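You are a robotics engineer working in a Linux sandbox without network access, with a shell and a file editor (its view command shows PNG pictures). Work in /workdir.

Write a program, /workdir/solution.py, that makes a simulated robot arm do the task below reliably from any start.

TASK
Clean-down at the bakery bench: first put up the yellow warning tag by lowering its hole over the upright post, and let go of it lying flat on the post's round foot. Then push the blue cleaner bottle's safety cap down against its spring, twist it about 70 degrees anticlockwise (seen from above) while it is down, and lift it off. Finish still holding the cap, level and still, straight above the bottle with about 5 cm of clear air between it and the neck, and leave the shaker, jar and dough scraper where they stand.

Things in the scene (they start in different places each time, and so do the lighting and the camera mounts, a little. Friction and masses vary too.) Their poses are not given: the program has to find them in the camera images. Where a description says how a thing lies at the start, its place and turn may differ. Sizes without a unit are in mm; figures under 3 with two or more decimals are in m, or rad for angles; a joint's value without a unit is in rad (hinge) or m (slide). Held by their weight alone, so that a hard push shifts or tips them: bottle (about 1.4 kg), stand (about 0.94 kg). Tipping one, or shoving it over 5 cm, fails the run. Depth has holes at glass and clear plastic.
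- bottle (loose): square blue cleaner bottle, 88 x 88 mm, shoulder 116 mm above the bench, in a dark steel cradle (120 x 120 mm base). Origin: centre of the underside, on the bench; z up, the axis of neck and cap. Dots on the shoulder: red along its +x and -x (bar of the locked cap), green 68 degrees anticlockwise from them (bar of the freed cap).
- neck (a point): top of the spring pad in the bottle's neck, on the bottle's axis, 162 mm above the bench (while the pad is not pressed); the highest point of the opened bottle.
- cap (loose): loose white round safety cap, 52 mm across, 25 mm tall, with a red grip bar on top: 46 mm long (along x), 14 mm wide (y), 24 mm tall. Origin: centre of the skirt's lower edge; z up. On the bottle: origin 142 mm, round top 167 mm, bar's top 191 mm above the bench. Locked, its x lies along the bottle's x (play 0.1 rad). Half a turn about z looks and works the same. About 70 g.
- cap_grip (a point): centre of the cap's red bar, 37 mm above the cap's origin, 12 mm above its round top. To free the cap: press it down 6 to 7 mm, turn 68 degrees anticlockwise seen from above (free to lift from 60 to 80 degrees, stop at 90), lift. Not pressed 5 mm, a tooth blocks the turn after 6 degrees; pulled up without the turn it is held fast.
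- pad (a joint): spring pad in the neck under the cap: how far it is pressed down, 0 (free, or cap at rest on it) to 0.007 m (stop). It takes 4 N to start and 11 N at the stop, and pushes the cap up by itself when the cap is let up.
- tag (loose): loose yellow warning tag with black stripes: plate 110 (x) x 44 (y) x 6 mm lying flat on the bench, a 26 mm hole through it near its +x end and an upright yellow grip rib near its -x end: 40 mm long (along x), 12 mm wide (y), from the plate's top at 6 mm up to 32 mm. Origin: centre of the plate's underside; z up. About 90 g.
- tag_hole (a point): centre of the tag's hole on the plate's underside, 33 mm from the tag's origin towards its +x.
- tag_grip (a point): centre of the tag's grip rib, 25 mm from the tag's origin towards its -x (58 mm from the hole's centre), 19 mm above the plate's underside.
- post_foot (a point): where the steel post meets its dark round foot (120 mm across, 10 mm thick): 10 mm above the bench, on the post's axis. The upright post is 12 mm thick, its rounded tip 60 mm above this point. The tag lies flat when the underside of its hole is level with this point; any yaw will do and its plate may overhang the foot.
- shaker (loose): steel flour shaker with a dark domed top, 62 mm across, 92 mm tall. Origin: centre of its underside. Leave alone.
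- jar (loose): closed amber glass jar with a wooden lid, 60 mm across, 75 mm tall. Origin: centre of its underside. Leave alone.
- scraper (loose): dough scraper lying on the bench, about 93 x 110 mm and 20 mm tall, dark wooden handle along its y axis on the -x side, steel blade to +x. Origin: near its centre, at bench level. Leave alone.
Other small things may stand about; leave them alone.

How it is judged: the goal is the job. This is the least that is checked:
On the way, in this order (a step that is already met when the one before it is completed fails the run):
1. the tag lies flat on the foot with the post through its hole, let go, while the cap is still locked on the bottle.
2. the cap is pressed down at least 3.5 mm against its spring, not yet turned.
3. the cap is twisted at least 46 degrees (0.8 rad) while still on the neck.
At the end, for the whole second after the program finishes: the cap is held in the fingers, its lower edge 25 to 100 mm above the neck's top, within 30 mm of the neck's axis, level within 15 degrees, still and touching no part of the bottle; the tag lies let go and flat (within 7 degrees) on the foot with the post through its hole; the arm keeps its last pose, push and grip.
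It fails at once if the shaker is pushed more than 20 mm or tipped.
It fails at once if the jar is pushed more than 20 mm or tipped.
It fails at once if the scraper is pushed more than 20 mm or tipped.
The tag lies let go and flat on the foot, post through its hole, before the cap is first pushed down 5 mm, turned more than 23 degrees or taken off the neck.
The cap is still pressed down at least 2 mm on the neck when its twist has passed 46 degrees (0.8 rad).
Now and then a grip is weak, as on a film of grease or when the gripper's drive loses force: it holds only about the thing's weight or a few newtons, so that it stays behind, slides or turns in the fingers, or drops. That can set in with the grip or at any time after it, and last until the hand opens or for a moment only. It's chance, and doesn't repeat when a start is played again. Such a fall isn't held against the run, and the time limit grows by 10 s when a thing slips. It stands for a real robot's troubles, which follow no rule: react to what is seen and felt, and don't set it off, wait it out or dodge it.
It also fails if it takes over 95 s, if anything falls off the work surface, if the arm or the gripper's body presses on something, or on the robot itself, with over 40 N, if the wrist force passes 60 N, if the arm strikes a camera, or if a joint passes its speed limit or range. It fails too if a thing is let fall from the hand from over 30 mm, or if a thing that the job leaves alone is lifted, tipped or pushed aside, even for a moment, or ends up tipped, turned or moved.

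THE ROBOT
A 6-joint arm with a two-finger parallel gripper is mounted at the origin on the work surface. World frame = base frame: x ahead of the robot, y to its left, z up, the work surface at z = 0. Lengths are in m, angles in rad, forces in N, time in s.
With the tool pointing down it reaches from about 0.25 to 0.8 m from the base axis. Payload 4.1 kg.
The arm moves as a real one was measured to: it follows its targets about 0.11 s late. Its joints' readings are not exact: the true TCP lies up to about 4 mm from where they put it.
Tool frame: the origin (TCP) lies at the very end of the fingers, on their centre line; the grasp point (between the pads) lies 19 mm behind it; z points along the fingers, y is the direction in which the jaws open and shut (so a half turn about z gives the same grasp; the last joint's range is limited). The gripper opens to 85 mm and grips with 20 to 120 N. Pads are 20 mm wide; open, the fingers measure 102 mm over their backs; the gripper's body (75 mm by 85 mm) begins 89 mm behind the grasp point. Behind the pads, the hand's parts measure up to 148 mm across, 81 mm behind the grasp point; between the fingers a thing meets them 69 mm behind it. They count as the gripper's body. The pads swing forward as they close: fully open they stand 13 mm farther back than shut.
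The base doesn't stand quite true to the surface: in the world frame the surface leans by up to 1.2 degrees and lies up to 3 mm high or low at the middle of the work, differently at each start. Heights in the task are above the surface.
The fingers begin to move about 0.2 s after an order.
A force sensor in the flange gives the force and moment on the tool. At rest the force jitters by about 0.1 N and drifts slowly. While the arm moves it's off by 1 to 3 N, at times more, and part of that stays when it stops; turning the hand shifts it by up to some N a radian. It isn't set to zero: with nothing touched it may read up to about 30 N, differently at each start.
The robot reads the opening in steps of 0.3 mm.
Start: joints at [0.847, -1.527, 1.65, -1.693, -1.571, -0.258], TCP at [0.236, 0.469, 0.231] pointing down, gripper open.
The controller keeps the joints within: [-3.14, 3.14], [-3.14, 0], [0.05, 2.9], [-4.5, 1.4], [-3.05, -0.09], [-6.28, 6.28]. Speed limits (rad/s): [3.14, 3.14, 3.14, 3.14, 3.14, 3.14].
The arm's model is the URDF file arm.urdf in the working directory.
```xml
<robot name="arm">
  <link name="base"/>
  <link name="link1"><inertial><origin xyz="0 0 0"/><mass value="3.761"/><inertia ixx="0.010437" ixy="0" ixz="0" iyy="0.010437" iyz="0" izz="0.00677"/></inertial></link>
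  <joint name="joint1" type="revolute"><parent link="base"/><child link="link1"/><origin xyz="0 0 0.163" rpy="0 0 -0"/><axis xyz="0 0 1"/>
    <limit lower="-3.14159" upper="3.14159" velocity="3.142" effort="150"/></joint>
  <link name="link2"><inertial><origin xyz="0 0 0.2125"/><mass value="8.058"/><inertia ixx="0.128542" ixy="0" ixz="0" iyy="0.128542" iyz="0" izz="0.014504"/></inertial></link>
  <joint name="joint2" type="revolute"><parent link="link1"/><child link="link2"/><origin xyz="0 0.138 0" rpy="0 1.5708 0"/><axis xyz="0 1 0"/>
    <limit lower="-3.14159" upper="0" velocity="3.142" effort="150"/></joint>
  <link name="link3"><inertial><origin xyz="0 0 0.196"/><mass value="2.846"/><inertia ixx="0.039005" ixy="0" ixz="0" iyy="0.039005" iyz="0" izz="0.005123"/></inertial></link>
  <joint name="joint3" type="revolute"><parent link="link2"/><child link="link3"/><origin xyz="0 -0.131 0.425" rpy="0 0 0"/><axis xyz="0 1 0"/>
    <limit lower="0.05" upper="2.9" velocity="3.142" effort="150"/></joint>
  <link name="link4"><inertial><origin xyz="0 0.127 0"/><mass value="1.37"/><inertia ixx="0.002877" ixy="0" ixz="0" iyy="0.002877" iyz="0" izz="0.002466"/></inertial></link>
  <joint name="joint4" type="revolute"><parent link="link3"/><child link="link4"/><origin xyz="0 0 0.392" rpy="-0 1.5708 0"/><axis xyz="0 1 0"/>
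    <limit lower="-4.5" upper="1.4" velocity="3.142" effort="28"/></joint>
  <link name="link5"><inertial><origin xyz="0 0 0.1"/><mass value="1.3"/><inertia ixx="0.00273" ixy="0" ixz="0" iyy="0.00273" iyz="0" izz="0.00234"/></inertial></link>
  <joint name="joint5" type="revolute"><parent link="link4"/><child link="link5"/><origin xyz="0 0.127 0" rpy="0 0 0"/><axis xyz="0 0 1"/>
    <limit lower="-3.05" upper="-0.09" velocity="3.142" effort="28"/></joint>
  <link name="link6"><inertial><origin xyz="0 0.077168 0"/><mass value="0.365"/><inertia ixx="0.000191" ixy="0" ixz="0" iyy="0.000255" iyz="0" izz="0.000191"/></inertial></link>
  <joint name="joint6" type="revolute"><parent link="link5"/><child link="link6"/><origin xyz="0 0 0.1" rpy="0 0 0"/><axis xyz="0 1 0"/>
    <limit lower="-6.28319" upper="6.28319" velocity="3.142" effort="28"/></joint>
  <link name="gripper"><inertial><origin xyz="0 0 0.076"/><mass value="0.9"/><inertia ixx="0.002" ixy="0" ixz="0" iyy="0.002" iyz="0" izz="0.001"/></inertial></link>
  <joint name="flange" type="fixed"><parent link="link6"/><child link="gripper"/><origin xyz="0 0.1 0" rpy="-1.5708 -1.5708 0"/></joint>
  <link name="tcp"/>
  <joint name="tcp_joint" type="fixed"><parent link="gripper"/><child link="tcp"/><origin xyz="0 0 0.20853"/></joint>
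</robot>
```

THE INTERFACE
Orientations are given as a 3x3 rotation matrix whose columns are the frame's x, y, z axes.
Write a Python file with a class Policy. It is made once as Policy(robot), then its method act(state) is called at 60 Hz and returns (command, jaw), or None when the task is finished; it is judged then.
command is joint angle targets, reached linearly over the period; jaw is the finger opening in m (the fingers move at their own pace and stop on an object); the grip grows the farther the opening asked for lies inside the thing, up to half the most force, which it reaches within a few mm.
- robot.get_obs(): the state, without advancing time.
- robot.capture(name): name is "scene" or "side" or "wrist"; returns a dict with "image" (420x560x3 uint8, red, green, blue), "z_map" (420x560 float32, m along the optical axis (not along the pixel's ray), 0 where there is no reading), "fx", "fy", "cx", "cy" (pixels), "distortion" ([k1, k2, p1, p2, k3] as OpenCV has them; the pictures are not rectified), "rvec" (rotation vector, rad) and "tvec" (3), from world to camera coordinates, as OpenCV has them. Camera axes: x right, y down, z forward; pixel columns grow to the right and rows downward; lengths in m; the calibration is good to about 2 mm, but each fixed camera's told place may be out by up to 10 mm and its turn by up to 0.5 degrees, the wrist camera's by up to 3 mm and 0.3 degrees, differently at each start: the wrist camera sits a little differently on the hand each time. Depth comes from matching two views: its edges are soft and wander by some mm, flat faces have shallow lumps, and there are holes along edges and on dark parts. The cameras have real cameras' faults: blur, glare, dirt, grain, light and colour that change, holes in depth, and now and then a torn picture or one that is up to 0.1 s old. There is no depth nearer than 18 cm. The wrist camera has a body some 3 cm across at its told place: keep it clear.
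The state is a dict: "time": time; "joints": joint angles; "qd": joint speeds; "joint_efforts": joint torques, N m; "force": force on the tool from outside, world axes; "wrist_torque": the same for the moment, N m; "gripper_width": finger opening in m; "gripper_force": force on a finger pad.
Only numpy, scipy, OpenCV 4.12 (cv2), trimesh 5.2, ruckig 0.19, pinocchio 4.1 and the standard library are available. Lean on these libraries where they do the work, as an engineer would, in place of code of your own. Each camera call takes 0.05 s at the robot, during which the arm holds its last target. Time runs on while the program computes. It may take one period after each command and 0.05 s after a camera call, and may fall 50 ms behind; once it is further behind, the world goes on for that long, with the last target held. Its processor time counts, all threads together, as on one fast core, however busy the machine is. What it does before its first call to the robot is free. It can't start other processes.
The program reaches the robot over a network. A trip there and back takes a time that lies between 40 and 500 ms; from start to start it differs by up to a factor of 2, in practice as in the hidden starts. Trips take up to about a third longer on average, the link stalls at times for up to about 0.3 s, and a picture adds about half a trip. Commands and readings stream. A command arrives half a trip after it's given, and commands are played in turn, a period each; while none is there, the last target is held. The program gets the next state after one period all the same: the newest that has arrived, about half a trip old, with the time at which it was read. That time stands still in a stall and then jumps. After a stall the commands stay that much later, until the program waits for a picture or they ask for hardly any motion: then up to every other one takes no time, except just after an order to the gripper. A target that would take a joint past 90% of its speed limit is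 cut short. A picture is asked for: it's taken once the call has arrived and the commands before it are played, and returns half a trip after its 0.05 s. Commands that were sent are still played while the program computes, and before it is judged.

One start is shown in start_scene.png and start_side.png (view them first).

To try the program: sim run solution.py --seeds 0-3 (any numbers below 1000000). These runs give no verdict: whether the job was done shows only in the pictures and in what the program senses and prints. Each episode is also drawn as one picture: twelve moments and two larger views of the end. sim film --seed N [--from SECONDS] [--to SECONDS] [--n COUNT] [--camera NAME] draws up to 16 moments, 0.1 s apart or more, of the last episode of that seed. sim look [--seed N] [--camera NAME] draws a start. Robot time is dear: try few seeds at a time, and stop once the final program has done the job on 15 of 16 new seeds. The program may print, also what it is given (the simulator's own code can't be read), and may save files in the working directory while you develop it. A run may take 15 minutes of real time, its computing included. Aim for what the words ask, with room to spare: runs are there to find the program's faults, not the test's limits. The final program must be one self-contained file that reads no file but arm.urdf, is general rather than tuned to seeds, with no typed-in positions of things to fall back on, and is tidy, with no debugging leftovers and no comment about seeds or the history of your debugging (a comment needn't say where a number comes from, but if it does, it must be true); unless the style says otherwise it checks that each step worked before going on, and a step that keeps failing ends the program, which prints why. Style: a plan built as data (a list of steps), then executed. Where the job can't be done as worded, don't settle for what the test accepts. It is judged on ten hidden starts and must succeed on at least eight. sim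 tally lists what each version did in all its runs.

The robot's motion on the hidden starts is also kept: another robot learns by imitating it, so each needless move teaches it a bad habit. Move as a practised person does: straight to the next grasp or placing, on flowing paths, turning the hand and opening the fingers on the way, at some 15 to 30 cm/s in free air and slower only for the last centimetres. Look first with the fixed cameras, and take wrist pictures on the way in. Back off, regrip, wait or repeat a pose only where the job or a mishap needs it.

View /workdir/start_scene.png

View /workdir/start_side.png

```bash
cd /workdir; ls -la; sim --help; sim run --help; sim look --help; sim film --help; nproc; python3 -V; python3 -c "import matplotlib"
```

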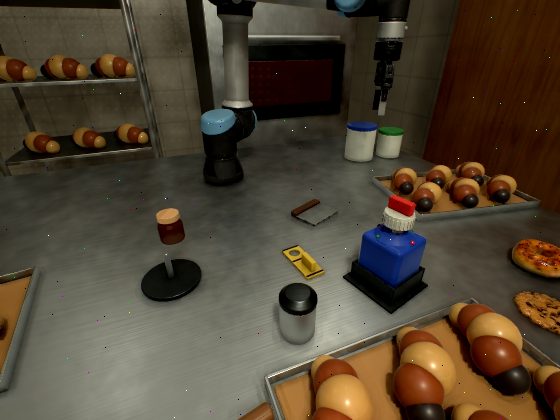

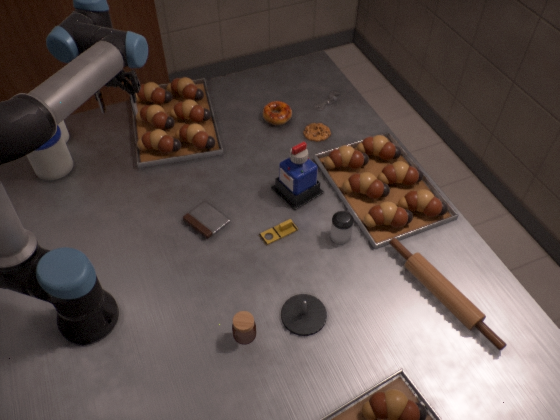

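```text
total 620
drwxr-xr-x  3 agent agent   4096 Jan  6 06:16 .
drwxr-xr-x 23 root  root    4096 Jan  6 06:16 ..
-rw-r--r--  1 agent agent   2854 Jan  1  1970 arm.urdf
drwxr-xr-x  2 agent agent   4096 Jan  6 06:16 pics
-rw-r--r--  1 agent agent 277238 Jan  1  1970 start_scene.png
-rw-r--r--  1 agent agent 339678 Jan  1  1970 start_side.png
usage: sim [-h] {run,look,film,tally} ...

positional arguments:
  {run,look,film,tally}

options:
  -h, --help            show this help message and exit
usage: sim run [-h] [--seeds SEEDS] [--film] program

positional arguments:
  program

options:
  -h, --help     show this help message and exit
  --seeds SEEDS
  --film
usage: sim look [-h] [--seed SEED] [--camera CAMERA]

options:
  -h, --help       show this help message and exit
  --seed SEED
  --camera CAMERA
usage: sim film [-h] [--seed SEED] [--from START] [--to STOP] [--n N]
                [--camera CAMERA]

options:
  -h, --help       show this help message and exit
  --seed SEED
  --from START
  --to STOP
  --n N
  --camera CAMERA
4
Python 3.13.15
Traceback (most recent call last):
  File "<string>", line 1, in <module>
    import matplotlib
ModuleNotFoundError: No module named 'matplotlib'
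```

```bash
cd /workdir; mkdir -p data; cat > grab.py <<'E'
import numpy as np, pickle, time, os
class Policy:
    def __init__(s, robot):
        s.r=robot
    def act(s, st):
        d={'st':st}
        for n in ['scene','side','wrist']:
            t=s.r.get_obs()['time']
            d[n]=s.r.capture(n)
            print(n,t,s.r.get_obs()['time'])
        k=len(os.listdir('data'))
        pickle.dump(d,open(f'data/g{k}_{os.getpid()}.pkl','wb'))
        print(k,os.getpid(),st)
        for n in ['scene','side','wrist']: print({k:v for k,v in d[n].items() if k not in('image','z_map')})
        return None
E
time sim run grab.py --seeds 0-7; ls data pics
```

```text
seed 0: ran (1.87 s)
  peaks (forces smoothed over 0.04 s; joint_speed as a share of its limit): {'wrist_N': 0.03, 'joint_speed': 0.0}
  printed:
    scene 0.0 0.15
    side 0.15 0.3417
    wrist 0.3417 0.525
    0 936 {'time': 0.0, 'joints': array([ 0.8469  , -1.527096,  1.649604, -1.6932  , -1.5708  , -0.258108]), 'qd': array([ 0.00065089, -0.00055753, -0.00105895, -0.00069953, -0.00122324,
            0.00041711]), 'joint_efforts': array([-6.92797820e-02, -2.55119108e+01, -2.29298844e+01, -2.51113103e+00,
           -5.44853737e-03,  1.86654898e-03]), 'force': array([  9.37114119,  18.22995128, -30.54911319]), 'wrist_torque': array([ 0.41302518, -0.53690539, -0.19281781]), 'gripper_force': 0.0, 'gripper_width': 0.08524999999999999}
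    {'fx': 286.9611111111111, 'fy': 286.9611111111111, 'cx': 279.5, 'cy': 209.5, 'distortion': array([-0.0058,  0.0002,  0.    ,  0.    ,  0.    ]), 'rvec': array([ 1.76735855,  1.27470699, -0.71351873]), 'tvec': array([-0.16756995, -0.13686991,  1.10998902])}
    {'fx': 533.1374999999999, 'fy': 533.1374999999999, 'cx': 277.3125, 'cy': 218.6, 'distortion': array([0.0073, 0.    , 0.    , 0.    , 0.    ]), 'rvec': array([ 2.40211668, -0.53691723,  0.16645898]), 'tvec': array([-0.46471464,  0.25500784,  1.38138857])}
    {'fx': 343.84, 'fy': 342.88625, 'cx': 272.96375, 'cy': 211.69625, 'distortion': array([-0.05149,  0.05464, -0.00058,  0.00043, -0.01781]), 'rvec': array([-2.80025475,  0.66563547,  0.08997201]), 'tvec': array([0.00728886, 0.47122926, 0.56631132])}
seed 1: ran (2.21 s)
  peaks (forces smoothed over 0.04 s; joint_speed as a share of its limit): {'wrist_N': 0.02, 'joint_speed': 0.0}
  printed:
    scene 0.0 0.2167
    side 0.2167 0.525
    wrist 0.525 0.825
    1 937 {'time': 0.0, 'joints': array([ 0.8469  , -1.527096,  1.649604, -1.6932  , -1.5708  , -0.258096]), 'qd': array([-2.74498607e-04,  1.78100392e-04, -1.08024215e-03, -6.15934160e-05,
            1.52027226e-03,  1.16763767e-03]), 'joint_efforts': array([-4.93662158e-01, -2.47029816e+01, -2.30101844e+01, -2.54385151e+00,
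           -6.91350273e-03,  4.24767473e-03]), 'force': array([  2.77514026, -17.22327295,  -7.8732964 ]), 'wrist_torque': array([-0.17384584,  0.08269329, -0.22983722]), 'gripper_force': 0.0, 'gripper_width': 0.08524999999999999}
    {'fx': 286.9611111111111, 'fy': 286.9611111111111, 'cx': 279.5, 'cy': 209.5, 'distortion': array([-0.0058,  0.0002,  0.    ,  0.    ,  0.    ]), 'rvec': array([ 1.8236595 ,  1.28996706, -0.73168592]), 'tvec': array([-0.16974063, -0.18232941,  1.08749309])}
    {'fx': 533.1374999999999, 'fy': 533.1374999999999, 'cx': 277.3125, 'cy': 218.6, 'distortion': array([0.0073, 0.    , 0.    , 0.    , 0.    ]), 'rvec': array([ 2.4246368 , -0.49295855,  0.14303363]), 'tvec': array([-0.46329855,  0.24606618,  1.38903722])}
    {'fx': 343.84, 'fy': 342.88625, 'cx': 272.96375, 'cy': 211.69625, 'distortion': array([-0.05149,  0.05464, -0.00058,  0.00043, -0.01781]), 'rvec': array([-2.80025458,  0.66563551,  0.08997204]), 'tvec': array([0.00728617, 0.47122911, 0.56631066])}
seed 2: ran (1.99 s)
  peaks (forces smoothed over 0.04 s; joint_speed as a share of its limit): {'wrist_N': 0.02, 'joint_speed': 0.0}
  printed:
    scene 0.0 0.175
    side 0.175 0.4
    wrist 0.4 0.6333
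    2 938 {'time': 0.0, 'joints': array([ 0.8469  , -1.527096,  1.649604, -1.6932  , -1.5708  , -0.258096]), 'qd': array([-0.0006888 , -0.00038681,  0.00060948,  0.00057922,  0.00042241,
           -0.00089831]), 'joint_efforts': array([ 3.29952987e-02, -2.57103049e+01, -2.29096645e+01, -2.50336758e+00,
           -3.14401846e-03, -3.27852313e-03]), 'force': array([ -0.69870148,  -6.69129311, -26.17494164]), 'wrist_torque': array([ 0.27389114,  0.33187218, -0.090933  ]), 'gripper_force': 0.0, 'gripper_width': 0.08524999999999999}
    {'fx': 286.9611111111111, 'fy': 286.9611111111111, 'cx': 279.5, 'cy': 209.5, 'distortion': array([-0.0058,  0.0002,  0.    ,  0.    ,  0.    ]), 'rvec': array([ 1.76332586,  1.27443712, -0.69576717]), 'tvec': array([-0.1963633 , -0.13071214,  1.06889072])}
    {'fx': 533.1374999999999, 'fy': 533.1374999999999, 'cx': 277.3125, 'cy': 218.6, 'distortion': array([0.0073, 0.    , 0.    , 0.    , 0.    ]), 'rvec': array([ 2.3958327 , -0.47380685,  0.19785013]), 'tvec': array([-0.47825804,  0.26432353,  1.36907278])}
    {'fx': 343.84, 'fy': 342.88625, 'cx': 272.96375, 'cy': 211.69625, 'distortion': array([-0.05149,  0.05464, -0.00058,  0.00043, -0.01781]), 'rvec': array([-2.80025481,  0.66563522,  0.08997194]), 'tvec': array([0.00728065, 0.47123084, 0.56631143])}
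seed 3: ran (2.27 s)
  peaks (forces smoothed over 0.04 s; joint_speed as a share of its limit): {'wrist_N': 0.02, 'joint_speed': 0.0}
  printed:
    scene 0.0 0.2333
    side 0.2333 0.5583
    wrist 0.5583 0.875
    3 940 {'time': 0.0, 'joints': array([ 0.8469  , -1.527096,  1.649604, -1.6932  , -1.5708  , -0.258096]), 'qd': array([-7.13807432e-04,  8.84670201e-04,  6.46713511e-04, -1.69379342e-05,
           -4.11781153e-04, -8.90780606e-04]), 'joint_efforts': array([ 5.54376202e-01, -2.59094572e+01, -2.28881846e+01, -2.48999937e+00,
            2.89107731e-02, -5.97621593e-04]), 'force': array([ 8.55724873, -0.12046953,  0.63104138]), 'wrist_torque': array([-0.00402747, -0.11148262, -0.05068937]), 'gripper_force': 0.0, 'gripper_width': 0.08524999999999999}
    {'fx': 286.9611111111111, 'fy': 286.9611111111111, 'cx': 279.5, 'cy': 209.5, 'distortion': array([-0.0058,  0.0002,  0.    ,  0.    ,  0.    ]), 'rvec': array([ 1.76434688,  1.30664821, -0.73876781]), 'tvec': array([-0.15444259, -0.13493095,  1.08845852])}
    {'fx': 533.1374999999999, 'fy': 533.1374999999999, 'cx': 277.3125, 'cy': 218.6, 'distortion': array([0.0073, 0.    , 0.    , 0.    , 0.    ]), 'rvec': array([ 2.42134727, -0.45030155,  0.20022084]), 'tvec': array([-0.46934875,  0.22794836,  1.35978939])}
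    {'fx': 343.84, 'fy': 342.88625, 'cx': 272.96375, 'cy': 211.69625, 'distortion': array([-0.05149,  0.05464, -0.00058,  0.00043, -0.01781]), 'rvec': array([-2.80025488,  0.66563577,  0.08997185]), 'tvec': array([0.00728634, 0.47122932, 0.56631071])}
seed 4: ran (1.9 s)
  peaks (forces smoothed over 0.04 s; joint_speed as a share of its limit): {'wrist_N': 0.02, 'joint_speed': 0.0}
  printed:
    scene 0.0 0.15
    side 0.15 0.35
    wrist 0.35 0.55
    4 1655 {'time': 0.0, 'joints': array([ 0.8469  , -1.527096,  1.649604, -1.6932  , -1.5708  , -0.258096]), 'qd': array([ 0.00011603,  0.00069634,  0.00079772, -0.00143133,  0.00026839,
           -0.00027712]), 'joint_efforts': array([-3.41376054e-01, -2.47690521e+01, -2.30091299e+01, -2.54040019e+00,
           -7.09221721e-03, -2.51577774e-03]), 'force': array([-21.19946422,  -1.69479142,  -6.45752076]), 'wrist_torque': array([ 0.02225698,  0.65444796, -0.231416  ]), 'gripper_force': 0.0, 'gripper_width': 0.08524999999999999}
    {'fx': 286.9611111111111, 'fy': 286.9611111111111, 'cx': 279.5, 'cy': 209.5, 'distortion': array([-0.0058,  0.0002,  0.    ,  0.    ,  0.    ]), 'rvec': array([ 1.68704579,  1.27372125, -0.79126447]), 'tvec': array([-0.141983  , -0.06962633,  1.1266475 ])}
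    {'fx': 533.1374999999999, 'fy': 533.1374999999999, 'cx': 277.3125, 'cy': 218.6, 'distortion': array([0.0073, 0.    , 0.    , 0.    , 0.    ]), 'rvec': array([ 2.41187566, -0.57553433,  0.16632667]), 'tvec': array([-0.47013613,  0.26911583,  1.37274716])}
    {'fx': 343.84, 'fy': 342.88625, 'cx': 272.96375, 'cy': 211.69625, 'distortion': array([-0.05149,  0.05464, -0.00058,  0.00043, -0.01781]), 'rvec': array([-2.80025488,  0.66563526,  0.08997212]), 'tvec': array([0.00728696, 0.47122885, 0.56631035])}
seed 5: ran (2.09 s)
  peaks (forces smoothed over 0.04 s; joint_speed as a share of its limit): {'wrist_N': 0.02, 'joint_speed': 0.0}
  printed:
    scene 0.0 0.2
    side 0.2 0.4667
    wrist 0.4667 0.725
    5 1658 {'time': 0.0, 'joints': array([ 0.8469  , -1.527096,  1.649604, -1.6932  , -1.5708  , -0.258108]), 'qd': array([ 0.00026376,  0.00153213,  0.00029046, -0.00190227,  0.00110511,
           -0.00068351]), 'joint_efforts': array([-9.77999192e-02, -2.57161349e+01, -2.29144658e+01, -2.49954708e+00,
           -1.71075909e-02,  2.12288187e-03]), 'force': array([  4.26255043, -21.47515687,  -4.16616763]), 'wrist_torque': array([-1.30580761, -0.43347039,  0.88980876]), 'gripper_force': 0.0, 'gripper_width': 0.08524999999999999}
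    {'fx': 286.9611111111111, 'fy': 286.9611111111111, 'cx': 279.5, 'cy': 209.5, 'distortion': array([-0.0058,  0.0002,  0.    ,  0.    ,  0.    ]), 'rvec': array([ 1.73369577,  1.28727941, -0.75204003]), 'tvec': array([-0.15633322, -0.12012774,  1.11959385])}
    {'fx': 533.1374999999999, 'fy': 533.1374999999999, 'cx': 277.3125, 'cy': 218.6, 'distortion': array([0.0073, 0.    , 0.    , 0.    , 0.    ]), 'rvec': array([ 2.39569613, -0.48960259,  0.156586  ]), 'tvec': array([-0.45089375,  0.26062284,  1.39935841])}
    {'fx': 343.84, 'fy': 342.88625, 'cx': 272.96375, 'cy': 211.69625, 'distortion': array([-0.05149,  0.05464, -0.00058,  0.00043, -0.01781]), 'rvec': array([-2.80025497,  0.66563549,  0.08997205]), 'tvec': array([0.00728237, 0.47123087, 0.56631176])}
seed 6: ran (1.92 s)
  peaks (forces smoothed over 0.04 s; joint_speed as a share of its limit): {'wrist_N': 0.02, 'joint_speed': 0.0}
  printed:
    scene 0.0 0.1583
    side 0.1583 0.3667
    wrist 0.3667 0.575
    6 1661 {'time': 0.0, 'joints': array([ 0.8469  , -1.527096,  1.649604, -1.6932  , -1.5708  , -0.258096]), 'qd': array([-0.00083315,  0.00094873,  0.00046695, -0.00100813, -0.00052098,
            0.00115126]), 'joint_efforts': array([-4.48467224e-01, -2.49139461e+01, -2.29923456e+01, -2.53010779e+00,
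           -9.53655115e-03,  2.03868000e-03]), 'force': array([-9.60627631, 24.19012668,  2.71087496]), 'wrist_torque': array([0.63178481, 0.23902352, 0.0476874 ]), 'gripper_force': 0.0, 'gripper_width': 0.08524999999999999}
    {'fx': 286.9611111111111, 'fy': 286.9611111111111, 'cx': 279.5, 'cy': 209.5, 'distortion': array([-0.0058,  0.0002,  0.    ,  0.    ,  0.    ]), 'rvec': array([ 1.74189009,  1.32043541, -0.74674958]), 'tvec': array([-0.14988231, -0.13819915,  1.11504373])}
    {'fx': 533.1374999999999, 'fy': 533.1374999999999, 'cx': 277.3125, 'cy': 218.6, 'distortion': array([0.0073, 0.    , 0.    , 0.    , 0.    ]), 'rvec': array([ 2.41120667, -0.51842288,  0.17076545]), 'tvec': array([-0.46722732,  0.27337658,  1.35812588])}
    {'fx': 343.84, 'fy': 342.88625, 'cx': 272.96375, 'cy': 211.69625, 'distortion': array([-0.05149,  0.05464, -0.00058,  0.00043, -0.01781]), 'rvec': array([-2.80025467,  0.66563545,  0.08997202]), 'tvec': array([0.00728649, 0.47122892, 0.56631046])}
seed 7: ran (2.26 s)
  peaks (forces smoothed over 0.04 s; joint_speed as a share of its limit): {'wrist_N': 0.03, 'joint_speed': 0.0}
  printed:
    scene 0.0 0.225
    side 0.225 0.55
    wrist 0.55 0.8667
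    7 1664 {'time': 0.0, 'joints': array([ 0.8469  , -1.527096,  1.649604, -1.6932  , -1.5708  , -0.258096]), 'qd': array([-0.0005599 ,  0.00023094, -0.00016393,  0.00037446,  0.00043447,
           -0.000745  ]), 'joint_efforts': array([ 1.93979923e-01, -2.59374062e+01, -2.28884960e+01, -2.48314011e+00,
           -2.01308219e-03, -6.35164352e-03]), 'force': array([  5.07022484, -17.00209119,   1.90866948]), 'wrist_torque': array([-0.35639396, -0.11281186, -0.02083727]), 'gripper_force': 0.0, 'gripper_width': 0.08524999999999999}
    {'fx': 286.9611111111111, 'fy': 286.9611111111111, 'cx': 279.5, 'cy': 209.5, 'distortion': array([-0.0058,  0.0002,  0.    ,  0.    ,  0.    ]), 'rvec': array([ 1.80165332,  1.23951364, -0.71682135]), 'tvec': array([-0.18524275, -0.14324377,  1.06746029])}
    {'fx': 533.1374999999999, 'fy': 533.1374999999999, 'cx': 277.3125, 'cy': 218.6, 'distortion': array([0.0073, 0.    , 0.    , 0.    , 0.    ]), 'rvec': array([ 2.3883951 , -0.52606638,  0.16901653]), 'tvec': array([-0.44820977,  0.25247444,  1.37961858])}
    {'fx': 343.84, 'fy': 342.88625, 'cx': 272.96375, 'cy': 211.69625, 'distortion': array([-0.05149,  0.05464, -0.00058,  0.00043, -0.01781]), 'rvec': array([-2.80025489,  0.66563565,  0.0899718 ]), 'tvec': array([0.00728529, 0.4712279 , 0.5663087 ])}
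8 run
data:
g0_936.pkl
g1_937.pkl
g2_938.pkl
g3_940.pkl
g4_1655.pkl
g5_1658.pkl
g6_1661.pkl
g7_1664.pkl

pics:

real	0m15.048s
user	0m0.045s
sys	0m0.000s
```

```bash
cd /workdir; cat > v.py <<'E'
import pickle,glob,cv2,numpy as np
D=[pickle.load(open(f,'rb')) for f in sorted(glob.glob('data/g*.pkl'))]
for n in ['scene','side']:
    im=[d[n]['image'][...,::-1] for d in D]+[D[0]['wrist']['image'][...,::-1]]
    cv2.imwrite(f'pics/{n}.png',np.vstack([np.hstack(im[i:i+3]) for i in (0,3,6)]))
def dz(z,a,b):
    c=cv2.applyColorMap(np.clip((z-a)/(b-a)*255,0,255).astype('uint8'),cv2.COLORMAP_TURBO);c[z==0]=0;return c
cv2.imwrite('pics/z.png',np.hstack([dz(D[0]['scene']['z_map'],.4,1.3),dz(D[0]['side']['z_map'],.9,1.6),dz(D[0]['wrist']['z_map'],.1,.6)]))
for n in ['scene','side','wrist']:
    c=D[0][n];R=cv2.Rodrigues(c['rvec'])[0];print(n,-R.T@c['tvec'],R.T)
import pinocchio as pin
m=pin.buildModelFromUrdf('arm.urdf');dd=m.createData();pin.framesForwardKinematics(m,dd,D[0]['st']['joints']);T=dd.oMf[m.getFrameId('tcp')].homogeneous;print(T)
C=np.eye(4);C[:3,:3]=R.T;C[:3,3]=-R.T@c['tvec'];print(np.linalg.inv(T)@C)
E
python3 v.py
```

View /workdir/pics/scene.png

View /workdir/pics/side.png

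View /workdir/pics/z.png

```text
scene [ 1.02531652 -0.18487714  0.43981265] [[ 0.32582002  0.47822722 -0.81556118]
 [ 0.94524546 -0.14765006  0.29105065]
 [ 0.01877068 -0.86573563 -0.50014946]]
side [ 0.15783444 -0.82128016  1.22057784] [[ 0.90753334 -0.33526933  0.25293817]
 [-0.41955354 -0.69661118  0.58198599]
 [-0.0189225  -0.63429279 -0.7728613 ]]
wrist [0.26562354 0.5434885  0.42057467] [[ 8.93043641e-01 -4.33790656e-01 -1.19577264e-01]
 [-4.49970044e-01 -8.60860779e-01 -2.37582991e-01]
 [ 1.21905436e-04  2.65978166e-01 -9.63979046e-01]]
[[ 4.49124000e-01  8.93469433e-01 -6.79281869e-05  2.35789786e-01]
 [ 8.93469429e-01 -4.49124004e-01 -8.77515315e-05  4.69054680e-01]
 [-1.08911490e-04 -2.12804396e-05 -9.99999994e-01  2.31148484e-01]
 [ 0.00000000e+00  0.00000000e+00  0.00000000e+00  1.00000000e+00]]
[[-9.47160235e-04 -9.64007552e-01 -2.65873170e-01  7.98827619e-02]
 [ 9.99999541e-01 -9.51111907e-04 -1.13891668e-04 -6.77849918e-03]
 [-1.43082710e-04 -2.65873156e-01  9.64008011e-01 -1.89434740e-01]
 [ 0.00000000e+00  0.00000000e+00  0.00000000e+00  1.00000000e+00]]
```

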